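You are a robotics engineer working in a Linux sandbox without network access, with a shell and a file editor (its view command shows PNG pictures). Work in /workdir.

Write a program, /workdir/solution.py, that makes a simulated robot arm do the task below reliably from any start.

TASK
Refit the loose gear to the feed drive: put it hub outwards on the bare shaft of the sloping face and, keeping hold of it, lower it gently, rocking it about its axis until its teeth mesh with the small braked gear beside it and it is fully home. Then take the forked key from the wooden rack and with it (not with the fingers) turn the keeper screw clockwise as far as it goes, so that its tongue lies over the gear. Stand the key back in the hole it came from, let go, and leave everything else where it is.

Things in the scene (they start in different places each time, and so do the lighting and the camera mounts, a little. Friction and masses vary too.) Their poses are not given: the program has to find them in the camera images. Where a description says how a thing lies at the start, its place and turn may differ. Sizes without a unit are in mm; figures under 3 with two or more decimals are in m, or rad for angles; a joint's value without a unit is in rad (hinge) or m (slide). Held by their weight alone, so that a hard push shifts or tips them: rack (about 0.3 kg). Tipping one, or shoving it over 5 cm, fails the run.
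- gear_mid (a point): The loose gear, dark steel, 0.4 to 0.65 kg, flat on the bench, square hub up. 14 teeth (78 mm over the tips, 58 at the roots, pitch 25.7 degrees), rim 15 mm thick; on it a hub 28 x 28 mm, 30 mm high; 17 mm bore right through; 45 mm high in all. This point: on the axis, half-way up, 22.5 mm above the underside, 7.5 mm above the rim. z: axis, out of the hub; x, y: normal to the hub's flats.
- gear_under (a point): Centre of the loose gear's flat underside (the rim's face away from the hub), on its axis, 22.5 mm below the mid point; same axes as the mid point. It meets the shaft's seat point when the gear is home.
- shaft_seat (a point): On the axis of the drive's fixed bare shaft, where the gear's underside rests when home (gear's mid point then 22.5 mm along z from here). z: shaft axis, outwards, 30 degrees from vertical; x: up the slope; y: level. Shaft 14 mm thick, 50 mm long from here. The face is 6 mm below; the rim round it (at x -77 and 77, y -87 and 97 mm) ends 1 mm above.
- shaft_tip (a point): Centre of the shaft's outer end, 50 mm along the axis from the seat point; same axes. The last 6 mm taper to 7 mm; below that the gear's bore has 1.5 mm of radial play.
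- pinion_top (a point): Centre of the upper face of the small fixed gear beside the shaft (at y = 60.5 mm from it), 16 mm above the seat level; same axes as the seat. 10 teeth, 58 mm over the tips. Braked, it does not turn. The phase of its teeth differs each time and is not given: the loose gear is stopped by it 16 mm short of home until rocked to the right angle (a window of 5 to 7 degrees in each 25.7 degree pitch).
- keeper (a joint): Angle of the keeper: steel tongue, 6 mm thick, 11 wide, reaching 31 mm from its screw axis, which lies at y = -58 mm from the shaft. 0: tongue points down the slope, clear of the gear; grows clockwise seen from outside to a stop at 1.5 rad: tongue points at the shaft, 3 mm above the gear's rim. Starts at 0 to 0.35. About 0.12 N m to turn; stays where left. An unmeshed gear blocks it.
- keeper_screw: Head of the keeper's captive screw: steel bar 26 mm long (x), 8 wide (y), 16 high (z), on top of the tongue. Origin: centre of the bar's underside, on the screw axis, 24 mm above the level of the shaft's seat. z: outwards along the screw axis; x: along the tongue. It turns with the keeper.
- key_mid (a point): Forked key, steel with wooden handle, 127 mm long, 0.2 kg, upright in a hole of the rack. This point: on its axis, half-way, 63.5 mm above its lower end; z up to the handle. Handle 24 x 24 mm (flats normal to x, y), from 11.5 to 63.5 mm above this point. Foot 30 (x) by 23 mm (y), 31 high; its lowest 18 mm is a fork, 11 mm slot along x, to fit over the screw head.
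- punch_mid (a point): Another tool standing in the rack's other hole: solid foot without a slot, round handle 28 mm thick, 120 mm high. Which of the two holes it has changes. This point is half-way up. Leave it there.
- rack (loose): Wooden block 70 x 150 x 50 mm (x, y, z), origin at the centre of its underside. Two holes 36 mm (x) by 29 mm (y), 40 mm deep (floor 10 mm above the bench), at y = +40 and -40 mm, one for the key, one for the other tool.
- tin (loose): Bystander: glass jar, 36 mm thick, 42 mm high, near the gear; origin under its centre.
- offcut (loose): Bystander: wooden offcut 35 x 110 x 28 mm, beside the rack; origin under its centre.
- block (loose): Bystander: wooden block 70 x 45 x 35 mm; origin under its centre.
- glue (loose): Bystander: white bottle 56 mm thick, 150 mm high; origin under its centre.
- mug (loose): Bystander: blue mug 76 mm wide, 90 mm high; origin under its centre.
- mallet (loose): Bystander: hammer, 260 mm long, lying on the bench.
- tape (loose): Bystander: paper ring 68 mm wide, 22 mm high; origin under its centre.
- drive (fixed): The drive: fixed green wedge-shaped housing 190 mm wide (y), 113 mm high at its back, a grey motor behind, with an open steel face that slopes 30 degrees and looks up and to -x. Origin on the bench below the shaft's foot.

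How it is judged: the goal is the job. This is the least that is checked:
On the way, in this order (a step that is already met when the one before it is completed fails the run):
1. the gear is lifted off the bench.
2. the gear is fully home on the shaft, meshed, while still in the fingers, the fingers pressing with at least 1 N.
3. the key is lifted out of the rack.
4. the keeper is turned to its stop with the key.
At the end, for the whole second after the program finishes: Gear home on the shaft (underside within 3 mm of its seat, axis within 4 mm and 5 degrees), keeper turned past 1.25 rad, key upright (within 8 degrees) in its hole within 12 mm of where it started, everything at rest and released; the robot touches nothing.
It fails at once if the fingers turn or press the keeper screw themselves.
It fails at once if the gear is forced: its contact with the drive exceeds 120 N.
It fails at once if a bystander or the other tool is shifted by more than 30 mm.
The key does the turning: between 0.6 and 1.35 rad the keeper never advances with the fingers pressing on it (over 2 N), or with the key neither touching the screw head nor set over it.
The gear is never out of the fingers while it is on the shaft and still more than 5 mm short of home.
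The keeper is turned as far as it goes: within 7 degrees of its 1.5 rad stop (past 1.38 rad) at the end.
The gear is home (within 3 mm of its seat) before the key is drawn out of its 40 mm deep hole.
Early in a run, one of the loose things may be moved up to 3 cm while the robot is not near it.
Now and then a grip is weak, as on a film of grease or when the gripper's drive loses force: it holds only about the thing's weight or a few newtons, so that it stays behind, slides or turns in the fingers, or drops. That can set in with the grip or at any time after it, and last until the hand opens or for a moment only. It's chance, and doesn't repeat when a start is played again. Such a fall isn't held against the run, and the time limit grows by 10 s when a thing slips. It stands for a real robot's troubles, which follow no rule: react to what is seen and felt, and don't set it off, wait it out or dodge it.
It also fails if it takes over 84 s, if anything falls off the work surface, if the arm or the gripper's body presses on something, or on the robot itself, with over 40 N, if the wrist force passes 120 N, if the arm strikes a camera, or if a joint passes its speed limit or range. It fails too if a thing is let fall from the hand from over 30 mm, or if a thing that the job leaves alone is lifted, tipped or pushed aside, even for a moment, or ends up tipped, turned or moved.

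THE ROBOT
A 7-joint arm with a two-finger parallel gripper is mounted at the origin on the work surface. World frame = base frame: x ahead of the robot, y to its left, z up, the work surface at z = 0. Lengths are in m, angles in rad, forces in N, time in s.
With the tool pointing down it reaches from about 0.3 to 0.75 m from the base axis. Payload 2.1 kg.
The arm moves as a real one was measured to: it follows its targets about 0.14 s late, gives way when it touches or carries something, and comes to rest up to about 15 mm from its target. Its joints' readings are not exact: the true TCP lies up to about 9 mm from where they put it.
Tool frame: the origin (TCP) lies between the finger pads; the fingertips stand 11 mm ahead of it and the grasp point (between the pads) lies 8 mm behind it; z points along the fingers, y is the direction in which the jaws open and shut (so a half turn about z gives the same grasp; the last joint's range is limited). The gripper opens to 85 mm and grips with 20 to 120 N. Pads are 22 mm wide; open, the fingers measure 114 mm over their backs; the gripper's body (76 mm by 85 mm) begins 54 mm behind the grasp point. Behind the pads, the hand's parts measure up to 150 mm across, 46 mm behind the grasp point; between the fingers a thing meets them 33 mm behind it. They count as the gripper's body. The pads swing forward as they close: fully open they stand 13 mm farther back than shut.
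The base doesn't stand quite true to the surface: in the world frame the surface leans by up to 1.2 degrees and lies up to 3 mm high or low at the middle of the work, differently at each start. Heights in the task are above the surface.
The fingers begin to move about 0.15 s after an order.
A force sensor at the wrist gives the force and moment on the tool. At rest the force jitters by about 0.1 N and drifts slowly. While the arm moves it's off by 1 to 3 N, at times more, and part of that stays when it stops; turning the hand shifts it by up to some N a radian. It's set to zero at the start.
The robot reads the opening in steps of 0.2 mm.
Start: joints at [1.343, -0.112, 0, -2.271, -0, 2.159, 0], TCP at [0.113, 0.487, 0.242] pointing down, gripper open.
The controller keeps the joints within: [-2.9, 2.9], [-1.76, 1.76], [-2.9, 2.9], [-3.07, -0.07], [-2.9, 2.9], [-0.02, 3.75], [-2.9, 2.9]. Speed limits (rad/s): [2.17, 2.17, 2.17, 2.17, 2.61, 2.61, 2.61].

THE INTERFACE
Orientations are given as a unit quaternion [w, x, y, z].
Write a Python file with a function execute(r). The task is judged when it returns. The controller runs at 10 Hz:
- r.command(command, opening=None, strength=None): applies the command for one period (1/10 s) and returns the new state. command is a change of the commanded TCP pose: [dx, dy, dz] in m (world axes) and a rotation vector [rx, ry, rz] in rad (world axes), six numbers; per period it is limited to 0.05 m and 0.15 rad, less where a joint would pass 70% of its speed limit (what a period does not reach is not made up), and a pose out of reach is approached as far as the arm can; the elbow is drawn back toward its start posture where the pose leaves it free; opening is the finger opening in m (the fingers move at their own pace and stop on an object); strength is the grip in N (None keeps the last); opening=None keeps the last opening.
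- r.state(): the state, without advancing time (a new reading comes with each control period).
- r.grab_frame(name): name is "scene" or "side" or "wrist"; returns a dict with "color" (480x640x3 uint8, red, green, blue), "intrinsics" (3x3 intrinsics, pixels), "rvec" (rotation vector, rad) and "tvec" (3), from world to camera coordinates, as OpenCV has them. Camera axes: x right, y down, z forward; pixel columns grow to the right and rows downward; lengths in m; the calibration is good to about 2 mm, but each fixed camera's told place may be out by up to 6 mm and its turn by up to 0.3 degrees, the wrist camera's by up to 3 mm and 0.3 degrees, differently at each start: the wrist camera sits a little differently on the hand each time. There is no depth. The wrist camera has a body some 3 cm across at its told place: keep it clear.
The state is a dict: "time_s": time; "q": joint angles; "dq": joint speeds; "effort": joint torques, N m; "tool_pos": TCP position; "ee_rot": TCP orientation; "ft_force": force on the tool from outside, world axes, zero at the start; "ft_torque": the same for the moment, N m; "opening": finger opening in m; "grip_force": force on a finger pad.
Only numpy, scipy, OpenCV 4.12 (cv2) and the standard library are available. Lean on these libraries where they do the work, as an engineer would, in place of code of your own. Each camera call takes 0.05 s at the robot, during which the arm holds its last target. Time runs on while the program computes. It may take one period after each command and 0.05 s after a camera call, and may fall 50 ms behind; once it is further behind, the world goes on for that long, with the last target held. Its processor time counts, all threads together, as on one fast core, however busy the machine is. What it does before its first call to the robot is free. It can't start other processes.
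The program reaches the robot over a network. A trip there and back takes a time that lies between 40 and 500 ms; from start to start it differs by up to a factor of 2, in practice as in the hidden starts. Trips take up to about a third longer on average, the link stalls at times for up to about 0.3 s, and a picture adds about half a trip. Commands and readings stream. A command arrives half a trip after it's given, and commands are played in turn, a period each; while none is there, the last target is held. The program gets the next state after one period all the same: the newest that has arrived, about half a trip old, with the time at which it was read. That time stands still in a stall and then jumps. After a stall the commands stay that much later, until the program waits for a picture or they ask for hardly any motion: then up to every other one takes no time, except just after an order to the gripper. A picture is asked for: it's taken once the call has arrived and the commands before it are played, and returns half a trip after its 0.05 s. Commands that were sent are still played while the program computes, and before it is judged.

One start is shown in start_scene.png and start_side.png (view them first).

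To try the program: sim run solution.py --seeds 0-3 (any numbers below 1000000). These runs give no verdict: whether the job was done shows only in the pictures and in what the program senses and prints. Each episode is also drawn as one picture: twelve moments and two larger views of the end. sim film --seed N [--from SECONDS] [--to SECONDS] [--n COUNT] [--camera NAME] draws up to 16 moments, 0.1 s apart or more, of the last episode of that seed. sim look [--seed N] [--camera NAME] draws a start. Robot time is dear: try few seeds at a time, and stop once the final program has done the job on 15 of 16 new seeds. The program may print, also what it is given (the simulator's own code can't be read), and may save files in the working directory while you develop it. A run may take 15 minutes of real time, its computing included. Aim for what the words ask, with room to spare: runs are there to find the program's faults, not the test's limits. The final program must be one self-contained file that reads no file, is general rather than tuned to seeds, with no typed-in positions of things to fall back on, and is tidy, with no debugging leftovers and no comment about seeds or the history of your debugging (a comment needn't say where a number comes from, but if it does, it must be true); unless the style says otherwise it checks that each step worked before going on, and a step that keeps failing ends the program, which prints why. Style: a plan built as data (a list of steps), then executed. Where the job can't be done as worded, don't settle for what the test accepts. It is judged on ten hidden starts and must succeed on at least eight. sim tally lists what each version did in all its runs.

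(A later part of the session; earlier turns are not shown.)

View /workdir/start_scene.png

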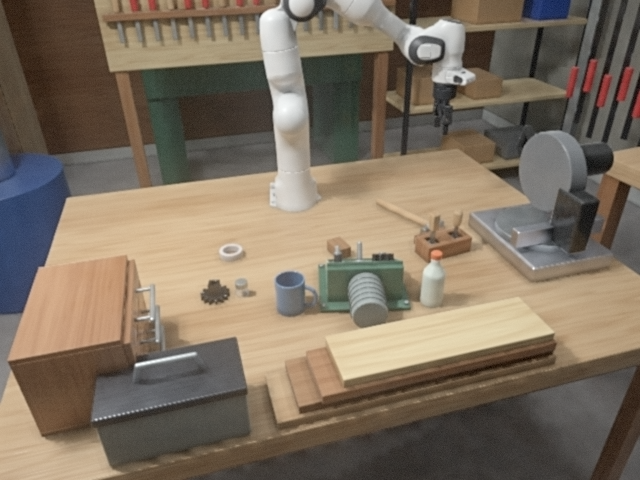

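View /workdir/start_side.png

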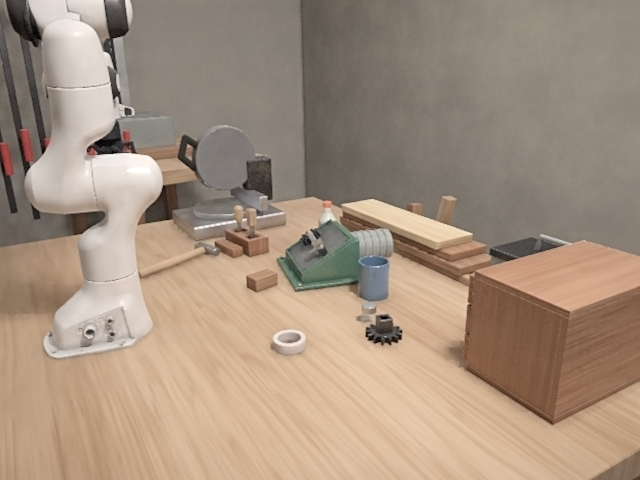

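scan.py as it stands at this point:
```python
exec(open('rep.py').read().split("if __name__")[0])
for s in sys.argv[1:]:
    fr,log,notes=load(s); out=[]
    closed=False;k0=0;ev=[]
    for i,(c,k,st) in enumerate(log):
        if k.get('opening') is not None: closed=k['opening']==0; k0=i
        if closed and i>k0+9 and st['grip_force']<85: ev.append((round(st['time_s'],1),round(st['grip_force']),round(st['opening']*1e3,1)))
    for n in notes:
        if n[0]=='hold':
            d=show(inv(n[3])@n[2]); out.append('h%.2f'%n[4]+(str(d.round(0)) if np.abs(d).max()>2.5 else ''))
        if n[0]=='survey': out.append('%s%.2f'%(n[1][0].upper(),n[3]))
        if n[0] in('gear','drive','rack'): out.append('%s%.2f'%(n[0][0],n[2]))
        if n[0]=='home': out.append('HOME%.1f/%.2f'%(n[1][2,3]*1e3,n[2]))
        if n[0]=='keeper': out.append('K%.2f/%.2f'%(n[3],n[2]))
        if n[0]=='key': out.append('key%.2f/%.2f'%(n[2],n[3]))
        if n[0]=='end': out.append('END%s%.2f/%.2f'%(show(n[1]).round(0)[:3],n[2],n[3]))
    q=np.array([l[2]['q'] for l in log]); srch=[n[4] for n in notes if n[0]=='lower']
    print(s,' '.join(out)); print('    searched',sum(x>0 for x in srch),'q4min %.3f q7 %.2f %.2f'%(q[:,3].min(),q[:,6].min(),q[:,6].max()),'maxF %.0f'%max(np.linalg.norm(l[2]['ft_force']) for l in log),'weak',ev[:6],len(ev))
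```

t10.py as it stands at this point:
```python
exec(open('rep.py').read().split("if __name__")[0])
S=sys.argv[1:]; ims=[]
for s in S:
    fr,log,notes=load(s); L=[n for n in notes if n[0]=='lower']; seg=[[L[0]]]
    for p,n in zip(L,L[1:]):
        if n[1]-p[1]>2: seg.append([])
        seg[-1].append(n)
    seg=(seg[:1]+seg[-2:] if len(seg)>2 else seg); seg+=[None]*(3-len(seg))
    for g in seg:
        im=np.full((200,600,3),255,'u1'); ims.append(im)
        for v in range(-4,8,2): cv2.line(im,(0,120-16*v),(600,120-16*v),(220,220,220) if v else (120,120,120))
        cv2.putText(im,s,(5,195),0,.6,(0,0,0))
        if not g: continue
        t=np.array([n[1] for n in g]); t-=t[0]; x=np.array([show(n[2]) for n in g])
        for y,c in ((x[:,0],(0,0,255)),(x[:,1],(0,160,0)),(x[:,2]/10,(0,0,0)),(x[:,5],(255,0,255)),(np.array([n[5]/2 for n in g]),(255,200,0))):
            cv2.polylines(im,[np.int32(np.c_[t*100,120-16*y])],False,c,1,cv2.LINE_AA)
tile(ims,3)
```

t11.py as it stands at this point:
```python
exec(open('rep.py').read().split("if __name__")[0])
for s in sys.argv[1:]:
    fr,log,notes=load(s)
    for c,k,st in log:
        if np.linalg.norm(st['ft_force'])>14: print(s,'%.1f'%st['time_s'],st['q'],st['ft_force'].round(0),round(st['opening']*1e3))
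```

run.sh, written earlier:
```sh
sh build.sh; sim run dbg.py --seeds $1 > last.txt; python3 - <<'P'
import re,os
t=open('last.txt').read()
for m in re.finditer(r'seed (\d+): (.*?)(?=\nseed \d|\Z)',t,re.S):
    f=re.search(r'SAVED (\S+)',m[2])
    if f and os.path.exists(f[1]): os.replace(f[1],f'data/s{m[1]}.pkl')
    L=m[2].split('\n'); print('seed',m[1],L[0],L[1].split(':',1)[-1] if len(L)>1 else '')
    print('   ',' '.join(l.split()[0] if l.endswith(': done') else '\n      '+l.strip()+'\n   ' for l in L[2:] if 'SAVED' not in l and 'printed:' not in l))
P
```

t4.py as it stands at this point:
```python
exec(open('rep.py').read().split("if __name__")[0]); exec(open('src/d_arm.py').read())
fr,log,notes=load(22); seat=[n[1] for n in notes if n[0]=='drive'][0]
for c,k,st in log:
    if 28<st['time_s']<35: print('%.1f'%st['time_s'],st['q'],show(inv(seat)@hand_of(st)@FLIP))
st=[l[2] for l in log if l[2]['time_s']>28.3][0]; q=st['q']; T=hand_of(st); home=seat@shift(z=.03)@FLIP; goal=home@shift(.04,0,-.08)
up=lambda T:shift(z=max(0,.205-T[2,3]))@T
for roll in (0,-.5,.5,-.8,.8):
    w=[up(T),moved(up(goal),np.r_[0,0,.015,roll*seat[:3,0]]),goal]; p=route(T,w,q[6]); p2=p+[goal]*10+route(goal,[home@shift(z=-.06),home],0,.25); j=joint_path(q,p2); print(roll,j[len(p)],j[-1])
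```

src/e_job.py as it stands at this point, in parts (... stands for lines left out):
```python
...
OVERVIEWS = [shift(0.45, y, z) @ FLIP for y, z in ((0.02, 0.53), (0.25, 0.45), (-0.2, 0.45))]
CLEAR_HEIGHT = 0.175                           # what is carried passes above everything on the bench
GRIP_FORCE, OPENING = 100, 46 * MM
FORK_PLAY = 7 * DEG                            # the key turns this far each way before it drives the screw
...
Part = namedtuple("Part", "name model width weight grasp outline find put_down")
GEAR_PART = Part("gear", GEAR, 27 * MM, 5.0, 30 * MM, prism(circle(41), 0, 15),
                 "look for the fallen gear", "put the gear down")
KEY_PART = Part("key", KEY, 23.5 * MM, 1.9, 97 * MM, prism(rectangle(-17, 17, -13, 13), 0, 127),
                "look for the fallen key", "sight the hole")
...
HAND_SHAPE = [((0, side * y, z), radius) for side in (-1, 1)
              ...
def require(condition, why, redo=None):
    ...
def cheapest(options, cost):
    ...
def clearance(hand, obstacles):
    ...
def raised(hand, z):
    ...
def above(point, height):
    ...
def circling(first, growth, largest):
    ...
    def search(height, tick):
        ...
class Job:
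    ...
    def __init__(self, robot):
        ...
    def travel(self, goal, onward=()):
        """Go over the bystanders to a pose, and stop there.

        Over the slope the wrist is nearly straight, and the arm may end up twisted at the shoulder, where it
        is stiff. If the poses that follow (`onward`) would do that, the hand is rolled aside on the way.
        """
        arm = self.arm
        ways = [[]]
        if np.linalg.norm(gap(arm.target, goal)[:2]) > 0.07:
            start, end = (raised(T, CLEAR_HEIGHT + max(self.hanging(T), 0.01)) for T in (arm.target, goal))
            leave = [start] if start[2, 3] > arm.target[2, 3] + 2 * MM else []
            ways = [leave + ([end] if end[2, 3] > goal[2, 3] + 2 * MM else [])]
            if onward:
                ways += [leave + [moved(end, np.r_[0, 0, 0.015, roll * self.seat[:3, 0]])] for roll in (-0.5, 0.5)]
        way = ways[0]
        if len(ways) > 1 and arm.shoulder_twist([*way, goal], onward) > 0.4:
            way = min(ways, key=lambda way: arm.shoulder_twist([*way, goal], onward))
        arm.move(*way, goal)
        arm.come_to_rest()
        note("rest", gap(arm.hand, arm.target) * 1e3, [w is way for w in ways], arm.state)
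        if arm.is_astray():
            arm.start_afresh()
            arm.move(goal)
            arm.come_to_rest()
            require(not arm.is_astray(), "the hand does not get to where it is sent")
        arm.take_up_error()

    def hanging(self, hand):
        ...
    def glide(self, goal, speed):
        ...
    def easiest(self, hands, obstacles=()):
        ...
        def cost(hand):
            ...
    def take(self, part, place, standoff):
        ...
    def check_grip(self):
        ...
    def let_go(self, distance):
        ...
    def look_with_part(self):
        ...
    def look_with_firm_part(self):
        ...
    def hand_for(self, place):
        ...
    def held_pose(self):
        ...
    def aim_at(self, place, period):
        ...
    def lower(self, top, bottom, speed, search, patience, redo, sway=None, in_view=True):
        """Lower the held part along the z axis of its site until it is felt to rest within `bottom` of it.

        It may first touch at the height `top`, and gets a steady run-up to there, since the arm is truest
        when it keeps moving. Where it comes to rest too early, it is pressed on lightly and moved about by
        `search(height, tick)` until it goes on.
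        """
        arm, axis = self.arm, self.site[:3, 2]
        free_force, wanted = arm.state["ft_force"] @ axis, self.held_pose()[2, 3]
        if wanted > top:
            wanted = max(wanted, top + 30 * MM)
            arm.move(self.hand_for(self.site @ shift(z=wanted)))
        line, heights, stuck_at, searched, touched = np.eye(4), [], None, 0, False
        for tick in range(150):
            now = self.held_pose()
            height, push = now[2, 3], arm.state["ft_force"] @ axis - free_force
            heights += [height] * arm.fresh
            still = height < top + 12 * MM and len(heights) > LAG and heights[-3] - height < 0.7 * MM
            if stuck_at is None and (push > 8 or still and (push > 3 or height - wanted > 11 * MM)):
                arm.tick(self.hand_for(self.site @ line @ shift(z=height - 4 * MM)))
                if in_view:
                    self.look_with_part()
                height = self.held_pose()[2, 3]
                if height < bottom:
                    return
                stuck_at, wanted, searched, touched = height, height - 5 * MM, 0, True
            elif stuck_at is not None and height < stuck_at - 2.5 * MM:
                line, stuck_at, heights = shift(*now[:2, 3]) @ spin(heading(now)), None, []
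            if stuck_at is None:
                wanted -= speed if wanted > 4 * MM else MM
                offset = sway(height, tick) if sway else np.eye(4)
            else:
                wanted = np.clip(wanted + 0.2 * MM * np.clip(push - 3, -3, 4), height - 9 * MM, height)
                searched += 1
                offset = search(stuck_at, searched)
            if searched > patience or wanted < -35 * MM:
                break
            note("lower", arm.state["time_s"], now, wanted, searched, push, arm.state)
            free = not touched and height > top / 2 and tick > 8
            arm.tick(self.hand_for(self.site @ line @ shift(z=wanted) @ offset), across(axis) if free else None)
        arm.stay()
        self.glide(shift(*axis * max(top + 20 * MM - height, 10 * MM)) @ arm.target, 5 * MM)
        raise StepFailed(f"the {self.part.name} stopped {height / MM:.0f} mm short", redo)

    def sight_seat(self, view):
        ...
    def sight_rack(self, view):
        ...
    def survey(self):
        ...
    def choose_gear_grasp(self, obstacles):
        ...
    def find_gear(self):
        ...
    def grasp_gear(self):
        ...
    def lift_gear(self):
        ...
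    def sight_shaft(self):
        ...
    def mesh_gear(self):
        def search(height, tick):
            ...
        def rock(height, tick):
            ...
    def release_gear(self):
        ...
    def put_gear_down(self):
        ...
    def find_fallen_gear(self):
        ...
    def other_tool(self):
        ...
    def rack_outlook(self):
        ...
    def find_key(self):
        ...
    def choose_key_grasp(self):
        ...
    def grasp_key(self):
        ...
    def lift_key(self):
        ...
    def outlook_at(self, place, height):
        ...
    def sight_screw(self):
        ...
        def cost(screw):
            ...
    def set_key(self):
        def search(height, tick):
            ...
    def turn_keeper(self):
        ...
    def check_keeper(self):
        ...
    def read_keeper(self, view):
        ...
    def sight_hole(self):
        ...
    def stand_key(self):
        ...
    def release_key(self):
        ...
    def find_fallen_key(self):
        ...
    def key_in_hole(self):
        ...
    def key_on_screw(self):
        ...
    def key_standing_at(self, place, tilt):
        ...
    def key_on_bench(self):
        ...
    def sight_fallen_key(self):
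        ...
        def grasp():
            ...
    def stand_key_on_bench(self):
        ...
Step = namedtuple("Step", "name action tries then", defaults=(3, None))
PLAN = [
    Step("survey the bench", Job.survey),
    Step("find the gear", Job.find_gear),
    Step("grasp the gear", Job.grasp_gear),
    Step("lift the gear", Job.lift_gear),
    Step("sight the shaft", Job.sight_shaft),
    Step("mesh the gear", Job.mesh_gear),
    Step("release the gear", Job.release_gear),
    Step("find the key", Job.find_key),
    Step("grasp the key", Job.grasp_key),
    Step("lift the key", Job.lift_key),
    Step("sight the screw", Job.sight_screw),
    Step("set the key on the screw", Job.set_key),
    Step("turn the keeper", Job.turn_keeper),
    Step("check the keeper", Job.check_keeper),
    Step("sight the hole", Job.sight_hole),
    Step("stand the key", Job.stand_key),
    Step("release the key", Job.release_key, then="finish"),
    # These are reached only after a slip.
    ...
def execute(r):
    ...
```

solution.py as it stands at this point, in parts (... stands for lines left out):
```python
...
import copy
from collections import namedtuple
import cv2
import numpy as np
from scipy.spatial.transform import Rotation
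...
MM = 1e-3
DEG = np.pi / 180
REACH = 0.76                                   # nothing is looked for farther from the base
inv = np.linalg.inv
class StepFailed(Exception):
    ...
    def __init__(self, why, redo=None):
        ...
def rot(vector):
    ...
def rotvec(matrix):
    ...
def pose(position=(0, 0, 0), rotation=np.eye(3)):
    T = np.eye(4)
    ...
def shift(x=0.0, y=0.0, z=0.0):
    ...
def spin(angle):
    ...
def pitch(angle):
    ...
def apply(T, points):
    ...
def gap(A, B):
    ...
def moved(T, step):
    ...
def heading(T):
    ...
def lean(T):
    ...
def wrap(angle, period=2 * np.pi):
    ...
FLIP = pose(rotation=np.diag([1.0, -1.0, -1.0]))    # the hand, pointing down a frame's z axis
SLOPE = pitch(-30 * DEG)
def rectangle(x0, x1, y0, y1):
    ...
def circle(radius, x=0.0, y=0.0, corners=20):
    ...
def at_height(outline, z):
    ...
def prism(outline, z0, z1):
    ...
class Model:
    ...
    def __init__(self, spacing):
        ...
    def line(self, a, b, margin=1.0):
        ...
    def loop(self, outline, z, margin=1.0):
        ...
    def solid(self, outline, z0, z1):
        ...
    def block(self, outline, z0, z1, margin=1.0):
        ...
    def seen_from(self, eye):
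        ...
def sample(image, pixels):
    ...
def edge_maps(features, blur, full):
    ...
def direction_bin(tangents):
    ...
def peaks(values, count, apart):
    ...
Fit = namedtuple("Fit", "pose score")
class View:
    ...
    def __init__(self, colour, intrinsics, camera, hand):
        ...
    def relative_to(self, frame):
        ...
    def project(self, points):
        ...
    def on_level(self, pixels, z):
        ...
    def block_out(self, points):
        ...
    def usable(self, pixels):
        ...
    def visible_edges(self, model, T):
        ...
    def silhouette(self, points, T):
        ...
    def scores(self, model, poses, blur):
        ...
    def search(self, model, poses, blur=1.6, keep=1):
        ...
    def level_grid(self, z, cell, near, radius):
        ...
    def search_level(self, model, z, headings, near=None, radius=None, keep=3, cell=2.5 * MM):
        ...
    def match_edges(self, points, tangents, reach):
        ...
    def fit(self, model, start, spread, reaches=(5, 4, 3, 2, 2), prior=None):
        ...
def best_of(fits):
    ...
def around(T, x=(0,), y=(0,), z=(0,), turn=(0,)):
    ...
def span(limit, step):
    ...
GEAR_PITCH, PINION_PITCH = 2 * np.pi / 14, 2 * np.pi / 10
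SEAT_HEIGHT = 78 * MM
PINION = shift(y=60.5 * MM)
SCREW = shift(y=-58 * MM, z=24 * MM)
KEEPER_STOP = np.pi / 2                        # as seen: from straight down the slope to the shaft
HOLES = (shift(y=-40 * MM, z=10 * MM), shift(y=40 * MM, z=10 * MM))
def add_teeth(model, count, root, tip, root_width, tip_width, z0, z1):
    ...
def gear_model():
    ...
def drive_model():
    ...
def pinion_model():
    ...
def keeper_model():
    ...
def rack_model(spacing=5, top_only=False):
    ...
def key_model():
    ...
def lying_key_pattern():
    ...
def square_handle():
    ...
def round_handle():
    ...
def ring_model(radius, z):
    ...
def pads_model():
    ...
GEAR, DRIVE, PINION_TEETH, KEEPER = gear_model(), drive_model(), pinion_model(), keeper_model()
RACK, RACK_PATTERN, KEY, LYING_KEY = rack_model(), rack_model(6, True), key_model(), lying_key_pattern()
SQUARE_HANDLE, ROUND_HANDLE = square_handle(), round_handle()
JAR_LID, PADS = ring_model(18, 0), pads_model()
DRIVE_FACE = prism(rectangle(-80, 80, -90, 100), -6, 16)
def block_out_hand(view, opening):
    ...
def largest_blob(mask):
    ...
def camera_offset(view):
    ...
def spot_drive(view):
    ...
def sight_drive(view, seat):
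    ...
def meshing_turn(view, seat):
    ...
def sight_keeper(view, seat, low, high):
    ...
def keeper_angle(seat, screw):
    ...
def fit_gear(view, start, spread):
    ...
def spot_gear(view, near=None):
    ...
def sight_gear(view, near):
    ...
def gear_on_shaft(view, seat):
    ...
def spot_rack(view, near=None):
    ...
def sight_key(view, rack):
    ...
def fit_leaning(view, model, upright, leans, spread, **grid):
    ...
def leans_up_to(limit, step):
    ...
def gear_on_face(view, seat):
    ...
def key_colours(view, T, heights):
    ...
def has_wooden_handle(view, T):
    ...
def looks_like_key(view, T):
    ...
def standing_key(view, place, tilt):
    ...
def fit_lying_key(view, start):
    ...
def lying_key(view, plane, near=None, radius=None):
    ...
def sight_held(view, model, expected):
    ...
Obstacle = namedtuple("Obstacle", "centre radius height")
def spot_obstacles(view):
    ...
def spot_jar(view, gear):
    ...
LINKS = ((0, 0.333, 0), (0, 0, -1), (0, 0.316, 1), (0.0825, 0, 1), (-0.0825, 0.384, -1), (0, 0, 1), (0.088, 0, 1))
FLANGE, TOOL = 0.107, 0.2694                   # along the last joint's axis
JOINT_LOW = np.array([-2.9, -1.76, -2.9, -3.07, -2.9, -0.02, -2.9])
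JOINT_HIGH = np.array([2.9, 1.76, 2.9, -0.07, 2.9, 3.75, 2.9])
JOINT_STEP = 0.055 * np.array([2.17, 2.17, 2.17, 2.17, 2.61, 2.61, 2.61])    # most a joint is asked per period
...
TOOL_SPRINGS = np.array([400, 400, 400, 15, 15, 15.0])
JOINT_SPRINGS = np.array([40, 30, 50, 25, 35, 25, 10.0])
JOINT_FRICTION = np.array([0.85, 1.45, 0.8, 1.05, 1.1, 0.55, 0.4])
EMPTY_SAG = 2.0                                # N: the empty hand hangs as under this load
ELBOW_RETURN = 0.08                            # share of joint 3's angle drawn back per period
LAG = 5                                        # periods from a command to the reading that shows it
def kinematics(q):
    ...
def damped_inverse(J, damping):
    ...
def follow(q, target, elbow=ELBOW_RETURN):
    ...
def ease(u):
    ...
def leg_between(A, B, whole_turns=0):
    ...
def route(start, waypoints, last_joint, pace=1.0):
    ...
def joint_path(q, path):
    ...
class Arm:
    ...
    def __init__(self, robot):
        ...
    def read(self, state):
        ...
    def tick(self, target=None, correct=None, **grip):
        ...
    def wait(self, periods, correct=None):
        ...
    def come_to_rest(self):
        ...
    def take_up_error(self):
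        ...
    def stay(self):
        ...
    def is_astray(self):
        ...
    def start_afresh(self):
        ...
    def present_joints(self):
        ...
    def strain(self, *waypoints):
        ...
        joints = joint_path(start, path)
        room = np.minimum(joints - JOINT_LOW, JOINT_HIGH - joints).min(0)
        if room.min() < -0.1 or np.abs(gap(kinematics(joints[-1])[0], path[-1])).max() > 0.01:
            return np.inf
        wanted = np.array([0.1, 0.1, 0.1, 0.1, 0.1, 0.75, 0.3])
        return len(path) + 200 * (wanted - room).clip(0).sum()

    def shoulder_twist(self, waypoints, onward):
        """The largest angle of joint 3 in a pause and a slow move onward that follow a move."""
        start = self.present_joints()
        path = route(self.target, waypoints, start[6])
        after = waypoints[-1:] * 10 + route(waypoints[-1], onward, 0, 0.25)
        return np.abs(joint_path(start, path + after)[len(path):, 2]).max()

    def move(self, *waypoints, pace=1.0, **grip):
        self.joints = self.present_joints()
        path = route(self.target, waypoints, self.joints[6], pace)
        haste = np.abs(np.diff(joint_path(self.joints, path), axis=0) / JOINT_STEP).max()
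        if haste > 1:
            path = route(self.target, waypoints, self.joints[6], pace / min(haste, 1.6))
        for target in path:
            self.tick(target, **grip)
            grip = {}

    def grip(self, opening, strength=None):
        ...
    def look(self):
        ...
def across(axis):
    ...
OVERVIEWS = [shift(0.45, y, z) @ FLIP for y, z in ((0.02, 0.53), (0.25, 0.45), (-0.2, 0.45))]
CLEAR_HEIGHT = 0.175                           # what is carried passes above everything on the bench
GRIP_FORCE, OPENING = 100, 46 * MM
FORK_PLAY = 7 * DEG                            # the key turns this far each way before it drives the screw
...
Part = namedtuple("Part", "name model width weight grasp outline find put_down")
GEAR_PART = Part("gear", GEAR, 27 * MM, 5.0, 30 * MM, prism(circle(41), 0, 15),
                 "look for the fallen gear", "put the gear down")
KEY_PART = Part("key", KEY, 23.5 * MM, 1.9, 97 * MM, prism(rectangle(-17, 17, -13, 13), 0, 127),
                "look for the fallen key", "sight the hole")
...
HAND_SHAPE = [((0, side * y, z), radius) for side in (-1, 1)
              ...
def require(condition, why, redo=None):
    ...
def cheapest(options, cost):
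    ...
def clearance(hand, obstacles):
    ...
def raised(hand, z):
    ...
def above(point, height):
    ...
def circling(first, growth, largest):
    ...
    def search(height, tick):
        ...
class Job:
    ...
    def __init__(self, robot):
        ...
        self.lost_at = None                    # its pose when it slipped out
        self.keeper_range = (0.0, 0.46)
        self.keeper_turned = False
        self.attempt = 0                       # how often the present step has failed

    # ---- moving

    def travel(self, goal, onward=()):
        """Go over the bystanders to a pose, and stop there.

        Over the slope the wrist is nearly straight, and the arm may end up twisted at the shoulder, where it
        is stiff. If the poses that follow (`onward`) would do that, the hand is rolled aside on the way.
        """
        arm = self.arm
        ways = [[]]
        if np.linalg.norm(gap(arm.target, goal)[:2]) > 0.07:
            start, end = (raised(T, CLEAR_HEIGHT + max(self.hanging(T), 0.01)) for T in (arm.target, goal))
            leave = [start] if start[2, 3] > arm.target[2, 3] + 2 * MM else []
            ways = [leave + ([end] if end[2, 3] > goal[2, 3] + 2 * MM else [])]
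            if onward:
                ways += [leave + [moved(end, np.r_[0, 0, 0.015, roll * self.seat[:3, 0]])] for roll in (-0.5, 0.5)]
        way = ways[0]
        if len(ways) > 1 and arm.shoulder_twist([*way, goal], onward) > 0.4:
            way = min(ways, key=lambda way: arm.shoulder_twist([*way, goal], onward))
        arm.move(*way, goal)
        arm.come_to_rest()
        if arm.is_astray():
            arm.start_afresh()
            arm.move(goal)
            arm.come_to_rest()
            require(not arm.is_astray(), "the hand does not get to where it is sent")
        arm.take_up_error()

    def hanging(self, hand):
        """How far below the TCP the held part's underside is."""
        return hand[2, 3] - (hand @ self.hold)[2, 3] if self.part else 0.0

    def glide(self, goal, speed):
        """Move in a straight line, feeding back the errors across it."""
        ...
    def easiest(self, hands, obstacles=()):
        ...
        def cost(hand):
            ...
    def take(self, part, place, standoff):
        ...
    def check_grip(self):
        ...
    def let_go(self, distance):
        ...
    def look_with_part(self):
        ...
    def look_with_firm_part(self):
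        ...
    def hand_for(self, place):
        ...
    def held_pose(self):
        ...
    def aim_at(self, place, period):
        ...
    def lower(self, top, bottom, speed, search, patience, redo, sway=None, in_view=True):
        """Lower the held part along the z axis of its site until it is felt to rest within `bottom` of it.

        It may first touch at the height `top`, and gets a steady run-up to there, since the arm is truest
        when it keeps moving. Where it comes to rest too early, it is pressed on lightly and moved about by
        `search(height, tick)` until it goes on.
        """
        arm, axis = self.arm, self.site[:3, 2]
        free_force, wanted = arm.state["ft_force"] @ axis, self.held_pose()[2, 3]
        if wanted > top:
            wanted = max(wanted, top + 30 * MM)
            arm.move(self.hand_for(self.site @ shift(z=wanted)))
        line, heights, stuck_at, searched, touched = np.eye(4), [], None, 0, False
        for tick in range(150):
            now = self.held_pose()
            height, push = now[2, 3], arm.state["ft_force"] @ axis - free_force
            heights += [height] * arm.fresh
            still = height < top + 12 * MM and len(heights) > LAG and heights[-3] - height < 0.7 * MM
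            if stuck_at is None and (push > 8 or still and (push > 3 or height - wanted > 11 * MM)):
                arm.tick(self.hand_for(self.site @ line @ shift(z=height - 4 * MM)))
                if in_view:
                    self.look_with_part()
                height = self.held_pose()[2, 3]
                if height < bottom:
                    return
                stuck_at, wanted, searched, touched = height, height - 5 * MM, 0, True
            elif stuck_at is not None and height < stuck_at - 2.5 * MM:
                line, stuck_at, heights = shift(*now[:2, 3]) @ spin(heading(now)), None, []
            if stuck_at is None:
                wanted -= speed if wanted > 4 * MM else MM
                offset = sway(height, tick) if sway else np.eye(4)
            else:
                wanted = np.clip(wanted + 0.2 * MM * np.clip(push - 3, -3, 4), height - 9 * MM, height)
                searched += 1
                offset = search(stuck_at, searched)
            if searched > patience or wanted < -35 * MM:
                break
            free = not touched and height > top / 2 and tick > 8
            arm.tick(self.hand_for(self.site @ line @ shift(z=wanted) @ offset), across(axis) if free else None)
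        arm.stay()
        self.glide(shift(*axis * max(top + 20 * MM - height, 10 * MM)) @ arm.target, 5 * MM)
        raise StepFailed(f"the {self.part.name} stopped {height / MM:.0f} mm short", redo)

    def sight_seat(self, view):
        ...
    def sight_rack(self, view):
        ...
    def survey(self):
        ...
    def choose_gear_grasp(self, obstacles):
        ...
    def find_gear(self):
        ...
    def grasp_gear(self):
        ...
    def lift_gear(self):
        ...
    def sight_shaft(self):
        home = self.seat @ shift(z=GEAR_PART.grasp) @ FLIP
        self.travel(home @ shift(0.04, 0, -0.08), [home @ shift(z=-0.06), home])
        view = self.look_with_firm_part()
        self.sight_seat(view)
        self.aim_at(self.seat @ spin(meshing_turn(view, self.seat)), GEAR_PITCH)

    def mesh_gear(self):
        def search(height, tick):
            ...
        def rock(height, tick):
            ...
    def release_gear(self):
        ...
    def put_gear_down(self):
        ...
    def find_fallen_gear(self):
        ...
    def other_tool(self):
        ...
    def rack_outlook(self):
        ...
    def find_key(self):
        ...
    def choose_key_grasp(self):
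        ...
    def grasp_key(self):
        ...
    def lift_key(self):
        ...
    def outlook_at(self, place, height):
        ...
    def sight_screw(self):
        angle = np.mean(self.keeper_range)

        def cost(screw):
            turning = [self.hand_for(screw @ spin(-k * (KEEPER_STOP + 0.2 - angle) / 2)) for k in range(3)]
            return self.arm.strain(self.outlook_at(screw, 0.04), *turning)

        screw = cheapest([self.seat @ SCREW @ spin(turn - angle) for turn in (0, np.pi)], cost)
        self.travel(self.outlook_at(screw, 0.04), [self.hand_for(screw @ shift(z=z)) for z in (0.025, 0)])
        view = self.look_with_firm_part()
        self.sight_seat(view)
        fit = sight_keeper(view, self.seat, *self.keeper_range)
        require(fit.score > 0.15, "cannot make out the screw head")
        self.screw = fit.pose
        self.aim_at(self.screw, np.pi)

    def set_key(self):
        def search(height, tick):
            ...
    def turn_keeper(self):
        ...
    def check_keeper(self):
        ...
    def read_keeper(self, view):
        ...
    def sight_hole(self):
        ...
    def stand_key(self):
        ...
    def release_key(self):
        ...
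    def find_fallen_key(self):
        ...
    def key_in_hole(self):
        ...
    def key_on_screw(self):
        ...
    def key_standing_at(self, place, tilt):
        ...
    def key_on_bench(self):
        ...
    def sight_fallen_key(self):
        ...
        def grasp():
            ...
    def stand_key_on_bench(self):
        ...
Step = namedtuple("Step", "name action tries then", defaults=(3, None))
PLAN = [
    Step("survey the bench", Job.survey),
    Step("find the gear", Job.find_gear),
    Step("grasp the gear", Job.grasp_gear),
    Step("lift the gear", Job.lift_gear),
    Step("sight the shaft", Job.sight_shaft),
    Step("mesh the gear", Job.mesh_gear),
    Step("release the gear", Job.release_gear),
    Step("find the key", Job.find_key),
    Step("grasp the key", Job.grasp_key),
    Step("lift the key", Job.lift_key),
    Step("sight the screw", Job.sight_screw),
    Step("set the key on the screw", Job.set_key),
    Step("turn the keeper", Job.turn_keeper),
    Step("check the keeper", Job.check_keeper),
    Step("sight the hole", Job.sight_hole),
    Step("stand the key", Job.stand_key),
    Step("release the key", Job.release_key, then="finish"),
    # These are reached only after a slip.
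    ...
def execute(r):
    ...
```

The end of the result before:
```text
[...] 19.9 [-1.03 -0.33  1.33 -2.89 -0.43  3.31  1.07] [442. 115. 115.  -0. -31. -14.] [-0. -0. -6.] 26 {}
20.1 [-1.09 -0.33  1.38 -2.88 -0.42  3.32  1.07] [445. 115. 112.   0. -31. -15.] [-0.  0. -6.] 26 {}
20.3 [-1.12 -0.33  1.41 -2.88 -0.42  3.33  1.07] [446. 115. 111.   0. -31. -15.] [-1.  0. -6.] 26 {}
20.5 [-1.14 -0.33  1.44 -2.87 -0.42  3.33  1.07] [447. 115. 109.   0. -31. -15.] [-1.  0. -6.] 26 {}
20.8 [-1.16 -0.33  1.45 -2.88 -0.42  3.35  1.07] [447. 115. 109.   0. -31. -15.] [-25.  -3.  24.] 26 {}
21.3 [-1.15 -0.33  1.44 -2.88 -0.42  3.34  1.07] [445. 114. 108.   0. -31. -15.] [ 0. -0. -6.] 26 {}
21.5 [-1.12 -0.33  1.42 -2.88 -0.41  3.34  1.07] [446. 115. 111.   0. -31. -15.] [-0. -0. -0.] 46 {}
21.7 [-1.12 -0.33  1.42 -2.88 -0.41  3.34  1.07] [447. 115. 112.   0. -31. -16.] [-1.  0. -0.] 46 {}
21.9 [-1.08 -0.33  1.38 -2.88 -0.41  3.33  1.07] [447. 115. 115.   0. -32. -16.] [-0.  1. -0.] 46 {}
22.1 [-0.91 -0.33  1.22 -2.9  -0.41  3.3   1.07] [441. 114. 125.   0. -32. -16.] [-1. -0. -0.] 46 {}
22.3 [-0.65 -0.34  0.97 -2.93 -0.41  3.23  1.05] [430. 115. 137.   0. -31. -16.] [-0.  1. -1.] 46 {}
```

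```bash
cd /workdir && cat > t4.py <<'P'
exec(open('rep.py').read().split("if __name__")[0]); exec(open('src/d_arm.py').read())
rng=np.random.default_rng(0)
for s in (30,11,22,20,924,25,9,8,4,3,1,23,621):
    fr,log,notes=load(s); seat=[n[1] for n in notes if n[0]=='drive'][0]; seat0=[n[2] for n in notes if n[0]=='survey'][0]
    k=[n[-1][1] for n in notes if n[0]=='hold']; k2=[n[-1][1] for n in notes if n[0]=='drive'][0]; st=fr[k2-1][2]
    q=st['q']; T=hand_of(st); t1=fr[k2][2]['time_s']; Q=np.array([l[2]['q'] for l in log if t1<l[2]['time_s']<t1+7])
    print(s,show(seat).round(0),'actual max q3 %.2f'%np.abs(Q[:,2]).max(),'q6 %.2f'%Q[:,5].max())
    up=lambda T:shift(z=max(0,.205-T[2,3]))@T
    out=[]
    for roll,pit in ((0,0),(-.5,0),(.5,0),(-.9,0),(.9,0),(0,.4),(-.4,.4),(.4,.4)):
        r=[]
        for i in range(4):
            home=moved(seat,rng.standard_normal(6)*[.004,.004,.004,.015,.015,.015])@shift(z=.03)@FLIP; goal=home@shift(.04,0,-.08)
            w=[up(T),moved(up(goal),np.r_[0,0,.015,roll*seat[:3,0]-pit*seat[:3,1]]),goal]; p=route(T,w,q[6]); p2=p+[goal]*6+route(goal,[home@shift(z=-.08)],0)+[home@shift(z=-z) for z in np.arange(.08,0,-.002)]; j=joint_path(q,p2); r.append(np.abs(j[len(p):,2]).max())
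        out.append('%.1f-%.1f'%(min(r),max(r)))
    print('    ',out)
P
python3 t4.py
```

```text
30 [568.   4.  83.   1. -31.   4.] actual max q3 2.68 q6 3.35
     ['1.0-2.4', '0.5-2.6', '0.1-2.3', '0.5-2.6', '0.1-0.4', '0.0-0.8', '0.5-2.7', '0.2-2.2']
11 [460. 114.  80.  -1. -31.  -8.] actual max q3 1.45 q6 3.35
     ['1.5-1.5', '0.6-1.5', '1.4-1.5', '0.2-0.3', '1.5-1.5', '1.4-1.5', '1.4-1.6', '1.7-2.1']
22 [ 520. -102.   82.    1.  -30.    6.] actual max q3 0.34 q6 3.07
     ['0.5-0.9', '0.9-1.8', '0.1-0.1', '1.8-1.9', '0.1-0.1', '1.2-2.0', '0.2-2.1', '0.1-0.1']
20 [527. -90.  85.  -0. -32.   1.] actual max q3 2.07 q6 3.36
     ['2.0-2.0', '1.8-2.0', '0.5-2.0', '1.9-2.0', '0.2-0.4', '0.3-0.3', '0.1-2.0', '0.9-2.0']
924 [545.  72.  85.  -1. -31.  -1.] actual max q3 0.37 q6 3.14
     ['0.6-2.1', '0.1-0.2', '2.0-2.1', '0.1-0.2', '2.0-2.1', '0.1-0.5', '0.1-0.2', '0.2-3.0']
25 [475. -11.  84.  -2. -30.  -6.] actual max q3 0.67 q6 3.41
     ['0.4-0.9', '0.5-1.1', '0.5-0.8', '0.7-1.3', '0.6-1.2', '0.4-0.5', '0.7-1.3', '1.6-1.7']
9 [625. -21.  80.   3. -30.  11.] actual max q3 0.29 q6 3.13
     ['0.2-0.3', '0.1-0.1', '0.2-0.2', '0.1-0.1', '0.1-0.1', '2.2-2.6', '0.5-0.7', '0.3-0.4']
8 [489.  57.  82.   4. -30.  12.] actual max q3 0.83 q6 3.45
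     ['1.2-1.8', '0.9-1.8', '1.6-1.8', '0.7-1.7', '0.4-1.8', '0.2-0.9', '0.6-1.1', '1.5-1.7']
4 [631.  -4.  84.  -4. -30. -18.] actual max q3 0.25 q6 3.08
     ['0.1-0.2', '0.1-0.1', '0.1-0.1', '0.1-0.1', '0.1-0.3', '0.4-0.5', '0.2-0.2', '0.2-0.6']
3 [ 540. -142.   82.    1.  -31.    3.] actual max q3 0.09 q6 3.03
     ['0.1-0.1', '0.6-0.8', '0.2-0.3', '0.6-1.9', '0.3-0.3', '0.2-0.2', '0.2-2.0', '0.3-0.4']
1 [571. -92.  82.   5. -29.  18.] actual max q3 0.36 q6 2.93
     ['0.1-0.1', '0.3-0.7', '0.2-0.2', '0.3-0.7', '0.2-0.2', '0.1-0.1', '0.1-0.2', '0.2-0.2']
23 [613.   7.  86.  -4. -31. -17.] actual max q3 0.16 q6 3.06
     ['0.2-0.2', '0.1-0.1', '0.0-0.1', '0.1-0.1', '0.0-0.4', '0.6-1.4', '0.2-0.2', '0.1-1.3']
621 [620.   4.  83.  -5. -30. -18.] actual max q3 0.27 q6 3.07
     ['0.3-0.3', '0.3-0.3', '0.3-0.5', '0.2-0.3', '0.2-0.5', '0.2-0.2', '0.3-0.3', '0.3-1.2']
```

```bash
cd /workdir && python3 - <<'P'
exec(open('ed.py').read())
between(e,"    def travel(self","        arm.come_to_rest()\n        note(",'''    def travel(self, goal, onward=()):
        """Go over the bystanders to a pose, and stop there. `onward` are the poses to follow on the slope."""
        arm, way = self.arm, []
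        if np.linalg.norm(gap(arm.target, goal)[:2]) > 0.07:
            start, end = (raised(T, CLEAR_HEIGHT + max(self.hanging(T), 0.01)) for T in (arm.target, goal))
            way = [start] if start[2, 3] > arm.target[2, 3] + 2 * MM else []
            roll = self.roll_on_way(way, end, [goal, *onward]) if onward else 0.0
            if roll or end[2, 3] > goal[2, 3] + 2 * MM:
                way.append(self.rolled(end, roll))
            note("roll", roll)
        arm.move(*way, goal)
''')
sub(e,'''[w is way for w in ways], arm.state)''','''arm.state)''')
sub(e,'''    def hanging(self''','''    def rolled(self, hand, angle):
        return moved(hand, np.r_[0, 0, 0.025 * abs(angle), angle * self.seat[:3, 0]])

    def roll_on_way(self, way, end, onward):
        """Over the slope the wrist is nearly straight, and the arm may twist round at the shoulder, where it
        is stiff and near its limits. Rolling the hand aside on the way there prevents it: find by how much."""
        twists = {}
        for roll in (0.0, -0.5, 0.5, -0.9, 0.9):
            twists[roll] = max(self.arm.shoulder_twist([*way, self.rolled(end, roll)],
                                                       [self.rolled(T, error) for T in onward])
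                               for error in (-0.02, 0.02))
            if twists[roll] < 0.6:
                break
        return min(twists, key=twists.get)

    def hanging(self''')
between(d,"    def shoulder_twist","    def move(self",'''    def shoulder_twist(self, waypoints, onward):
        """The largest angle of joint 3 as the hand goes slowly through the poses `onward`, after a move there."""
        start = self.present_joints()
        path = route(self.target, [*waypoints, onward[0]], start[6])
        after = onward[:1] * 6 + route(onward[0], onward[1:], 0, 0.25)
        return np.abs(joint_path(start, path + after)[len(path):, 2]).max()

''')
sub(e,"[home @ shift(z=-0.06), home]","[home @ shift(z=-0.08), home]")
sub(e,"for z in (0.025, 0)]","for z in (0.045, 0)]")
sub(e,"wanted -= speed if wanted > 4 * MM else MM","wanted -= speed if max(wanted, height - LAG * speed) > 4 * MM else 0.7 * MM")
P
sh run.sh 30,20,8; python3 scan.py 30 20 8; for s in 30 20 8; do python3 rep.py $s | grep -E '^(roll|rest)'; done;  python3 t10.py 30 20 8; python3 t11.py 30 20 8; sim tally | tail -2
```

View /workdir/m.png

```text
seed 30 ran (56.03 s, 3.11 s of it while the program computed)  {'wrist_N': 5.79, 'joint_speed': 0.69}
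    2.9 6.0 8.6 10.1 14.7 21.2 23.6 25.9 28.4 30.2 32.7 37.9 41.8 43.1 46.9 52.2 54.4 
      the gear is home, the keeper is at its stop and the key stands in its hole
   
seed 20 ran (58.71 s, 3.81 s of it while the program computed)  {'wrist_N': 9.19, 'joint_speed': 0.71}
    3.0 6.2 9.8 11.3 17.0 23.1 25.7 29.1 32.0 34.0 36.8 41.7 46.0 47.0 50.5 55.4 57.2 
      the gear is home, the keeper is at its stop and the key stands in its hole
   
seed 8 ran (59.21 s, 4.41 s of it while the program computed)  {'wrist_N': 14.11, 'joint_speed': 0.65}
    4.1 7.0 11.7 13.5 16.9 23.1 25.4 28.6 31.6 33.3 36.4 41.7 46.2 47.7 50.5 55.6 57.8 
      the gear is home, the keeper is at its stop and the key stands in its hole
   
30 S0.48 R0.69 G0.51 g0.44 h0.46 h0.41 d0.51 h0.36 d0.56 HOME-1.9/0.50 r0.75 key0.55/0.38 h0.52 h0.43 d0.56 K0.39/0.55 h0.41 h0.45 d0.59 K1.58/0.63 h0.49 r0.74 r0.68 END[-1.  1. -0.]0.44/0.36
    searched 0 q4min -2.779 q7 -1.61 1.16 maxF 7 weak [] 0
20 S0.57 R0.48 G0.63 g0.35 h0.50 h0.43 d0.58 h0.36 d0.57 HOME0.7/0.45 r0.56 key0.43/0.37 h0.40 h0.39 d0.60 K0.22/0.60 h0.37 h0.49 d0.57 K1.59/0.52 h0.38 r0.58 r0.51 END[ 1. -1.  0.]0.51/0.51
    searched 0 q4min -2.851 q7 -1.32 0.82 maxF 9 weak [] 0
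8 S0.51 R0.56 G0.50 g0.44 h0.52 h0.43 d0.60 h0.34 d0.58 HOME-0.5/0.42 r0.57 key0.31/0.41 h0.49 h0.39 d0.58 K0.23/0.63 h0.37 h0.51 d0.60 K1.60/0.61 h0.45 r0.55 r0.57 END[ 2. -2.  0.]0.62/0.64
    searched 0 q4min -2.971 q7 -0.59 1.38 maxF 13 weak [] 0
roll 0.000
rest [ 0.61 -3.6   4.29 -8.49 -5.6   2.43] F[0.1 0.3 0.4] q[ 0.6   0.2   0.05 -2.15 -0.    2.35  0.32] o85.5 g0
roll 0.500
rest [-1.62  3.87 -1.99 16.59 10.43 -4.19] F[ 0.4  0.6 -4.5] q[ 0.06 -0.1  -0.03 -2.65  0.18  3.1  -0.23] o28.7 g95
roll 0.000
rest [ -2.97   0.65   4.5   -0.43  -8.92 -15.03] F[-0.1  0.3 -0.1] q[-0.29  0.13 -0.22 -2.1   0.03  2.21 -0.54] o45.9 g0
roll 0.000
rest [1.65 1.37 1.78 5.63 1.07 6.82] F[-0.2  0.1 -2.1] q[-0.14 -0.3   0.05 -2.73  0.39  2.96 -0.26] o22.8 g98
rest [ 2.16  2.79 -2.59  4.92  0.88 -6.19] F[ 0.4  0.  -1.6] q[-0.06 -0.33 -0.1  -2.77  0.33  2.95  1.09] o22.8 g98
roll 0.000
rest [ 0.14 -1.23  7.95  3.5  -4.89 -6.89] F[ 0.6  0.6 -1.6] q[-0.25  0.08 -0.24 -2.2   0.05  2.3  -0.5 ] o22.8 g98
roll 0.000
rest [-1.31 -0.6   4.31  0.02 -0.48  0.51] F[ 0.6 -0.   0.2] q[ 0.65  0.16  0.09 -2.21 -0.02  2.37  0.38] o85.5 g0
roll 0.900
rest [ 1.01  1.44 -1.26  9.56  1.18  2.38] F[ 0.7 -0.3 -4.6] q[ 0.03 -0.21 -0.17 -2.73  0.37  3.05 -0.51] o26.3 g101
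roll 0.000
rest [-15.83   1.88  33.09  18.52 -22.14 -27.07] F[0.9 0.6 0. ] q[-0.29  0.28 -0.26 -1.97  0.06  2.23 -0.48] o45.9 g0
roll 0.000
rest [ 1.33  1.45  2.86 -3.24  1.65  0.44] F[ 0.1 -0.5 -1.7] q[-0.27 -0.36 -0.03 -2.76  0.6   2.89 -0.62] o22.8 g98
rest [ 0.67  2.   -2.    0.83  4.85  5.21] F[ 0.  -1.  -1.8] q[-0.21 -0.39 -0.16 -2.8   0.55  2.9   0.74] o22.8 g98
roll 0.000
rest [ 0.97 -1.11  8.37 -0.98 -5.47 -7.84] F[ 1.1 -0.4 -2.1] q[-0.47  0.26 -0.19 -1.94  0.07  2.21 -0.57] o22.8 g98
roll 0.000
rest [ 0.12 -3.    4.32 -5.26 -3.48  0.88] F[-0.2  0.5 -0.2] q[ 0.56  0.17  0.04 -2.2  -0.    2.36  0.3 ] o85.5 g0
roll 0.000
rest [ 0.92  3.86 -1.63 -1.67  3.73 12.49] F[ 0.   1.3 -5.3] q[ 0.42 -0.34 -0.42 -2.86 -0.28  3.07  0.07] o26.6 g101
roll 0.000
rest [  0.88   4.14   9.91   7.78 -27.71  -7.88] F[ 0.1  1.1 -0.1] q[ 0.42  0.07 -1.14 -2.25  0.05  2.27 -0.27] o45.9 g0
roll 0.000
rest [2.08 0.77 2.02 3.95 1.82 3.65] F[-0.3  1.3 -2.3] q[-0.08 -0.53  0.07 -2.91  0.54  2.86 -0.47] o22.8 g98
rest [ 2.09  1.33 -2.09  0.03  5.97 -1.47] F[ 0.8  1.7 -2. ] q[-0.22 -0.57  0.17 -2.93  0.73  2.81  0.73] o22.8 g98
roll 0.000
rest [-0.57 -0.39  6.67  0.79 -7.85 -7.83] F[ 0.2  1.6 -2.2] q[-0.62  0.06 -0.22 -2.22  0.03  2.29 -0.35] o22.8 g98
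version 21, dbg.py: 3 runs, on seeds 8,20,30; peak wrist force 14 N, highest fall 0 mm, largest shift of a thing to be left alone 2 mm
The program as it stands hasn't run.
```

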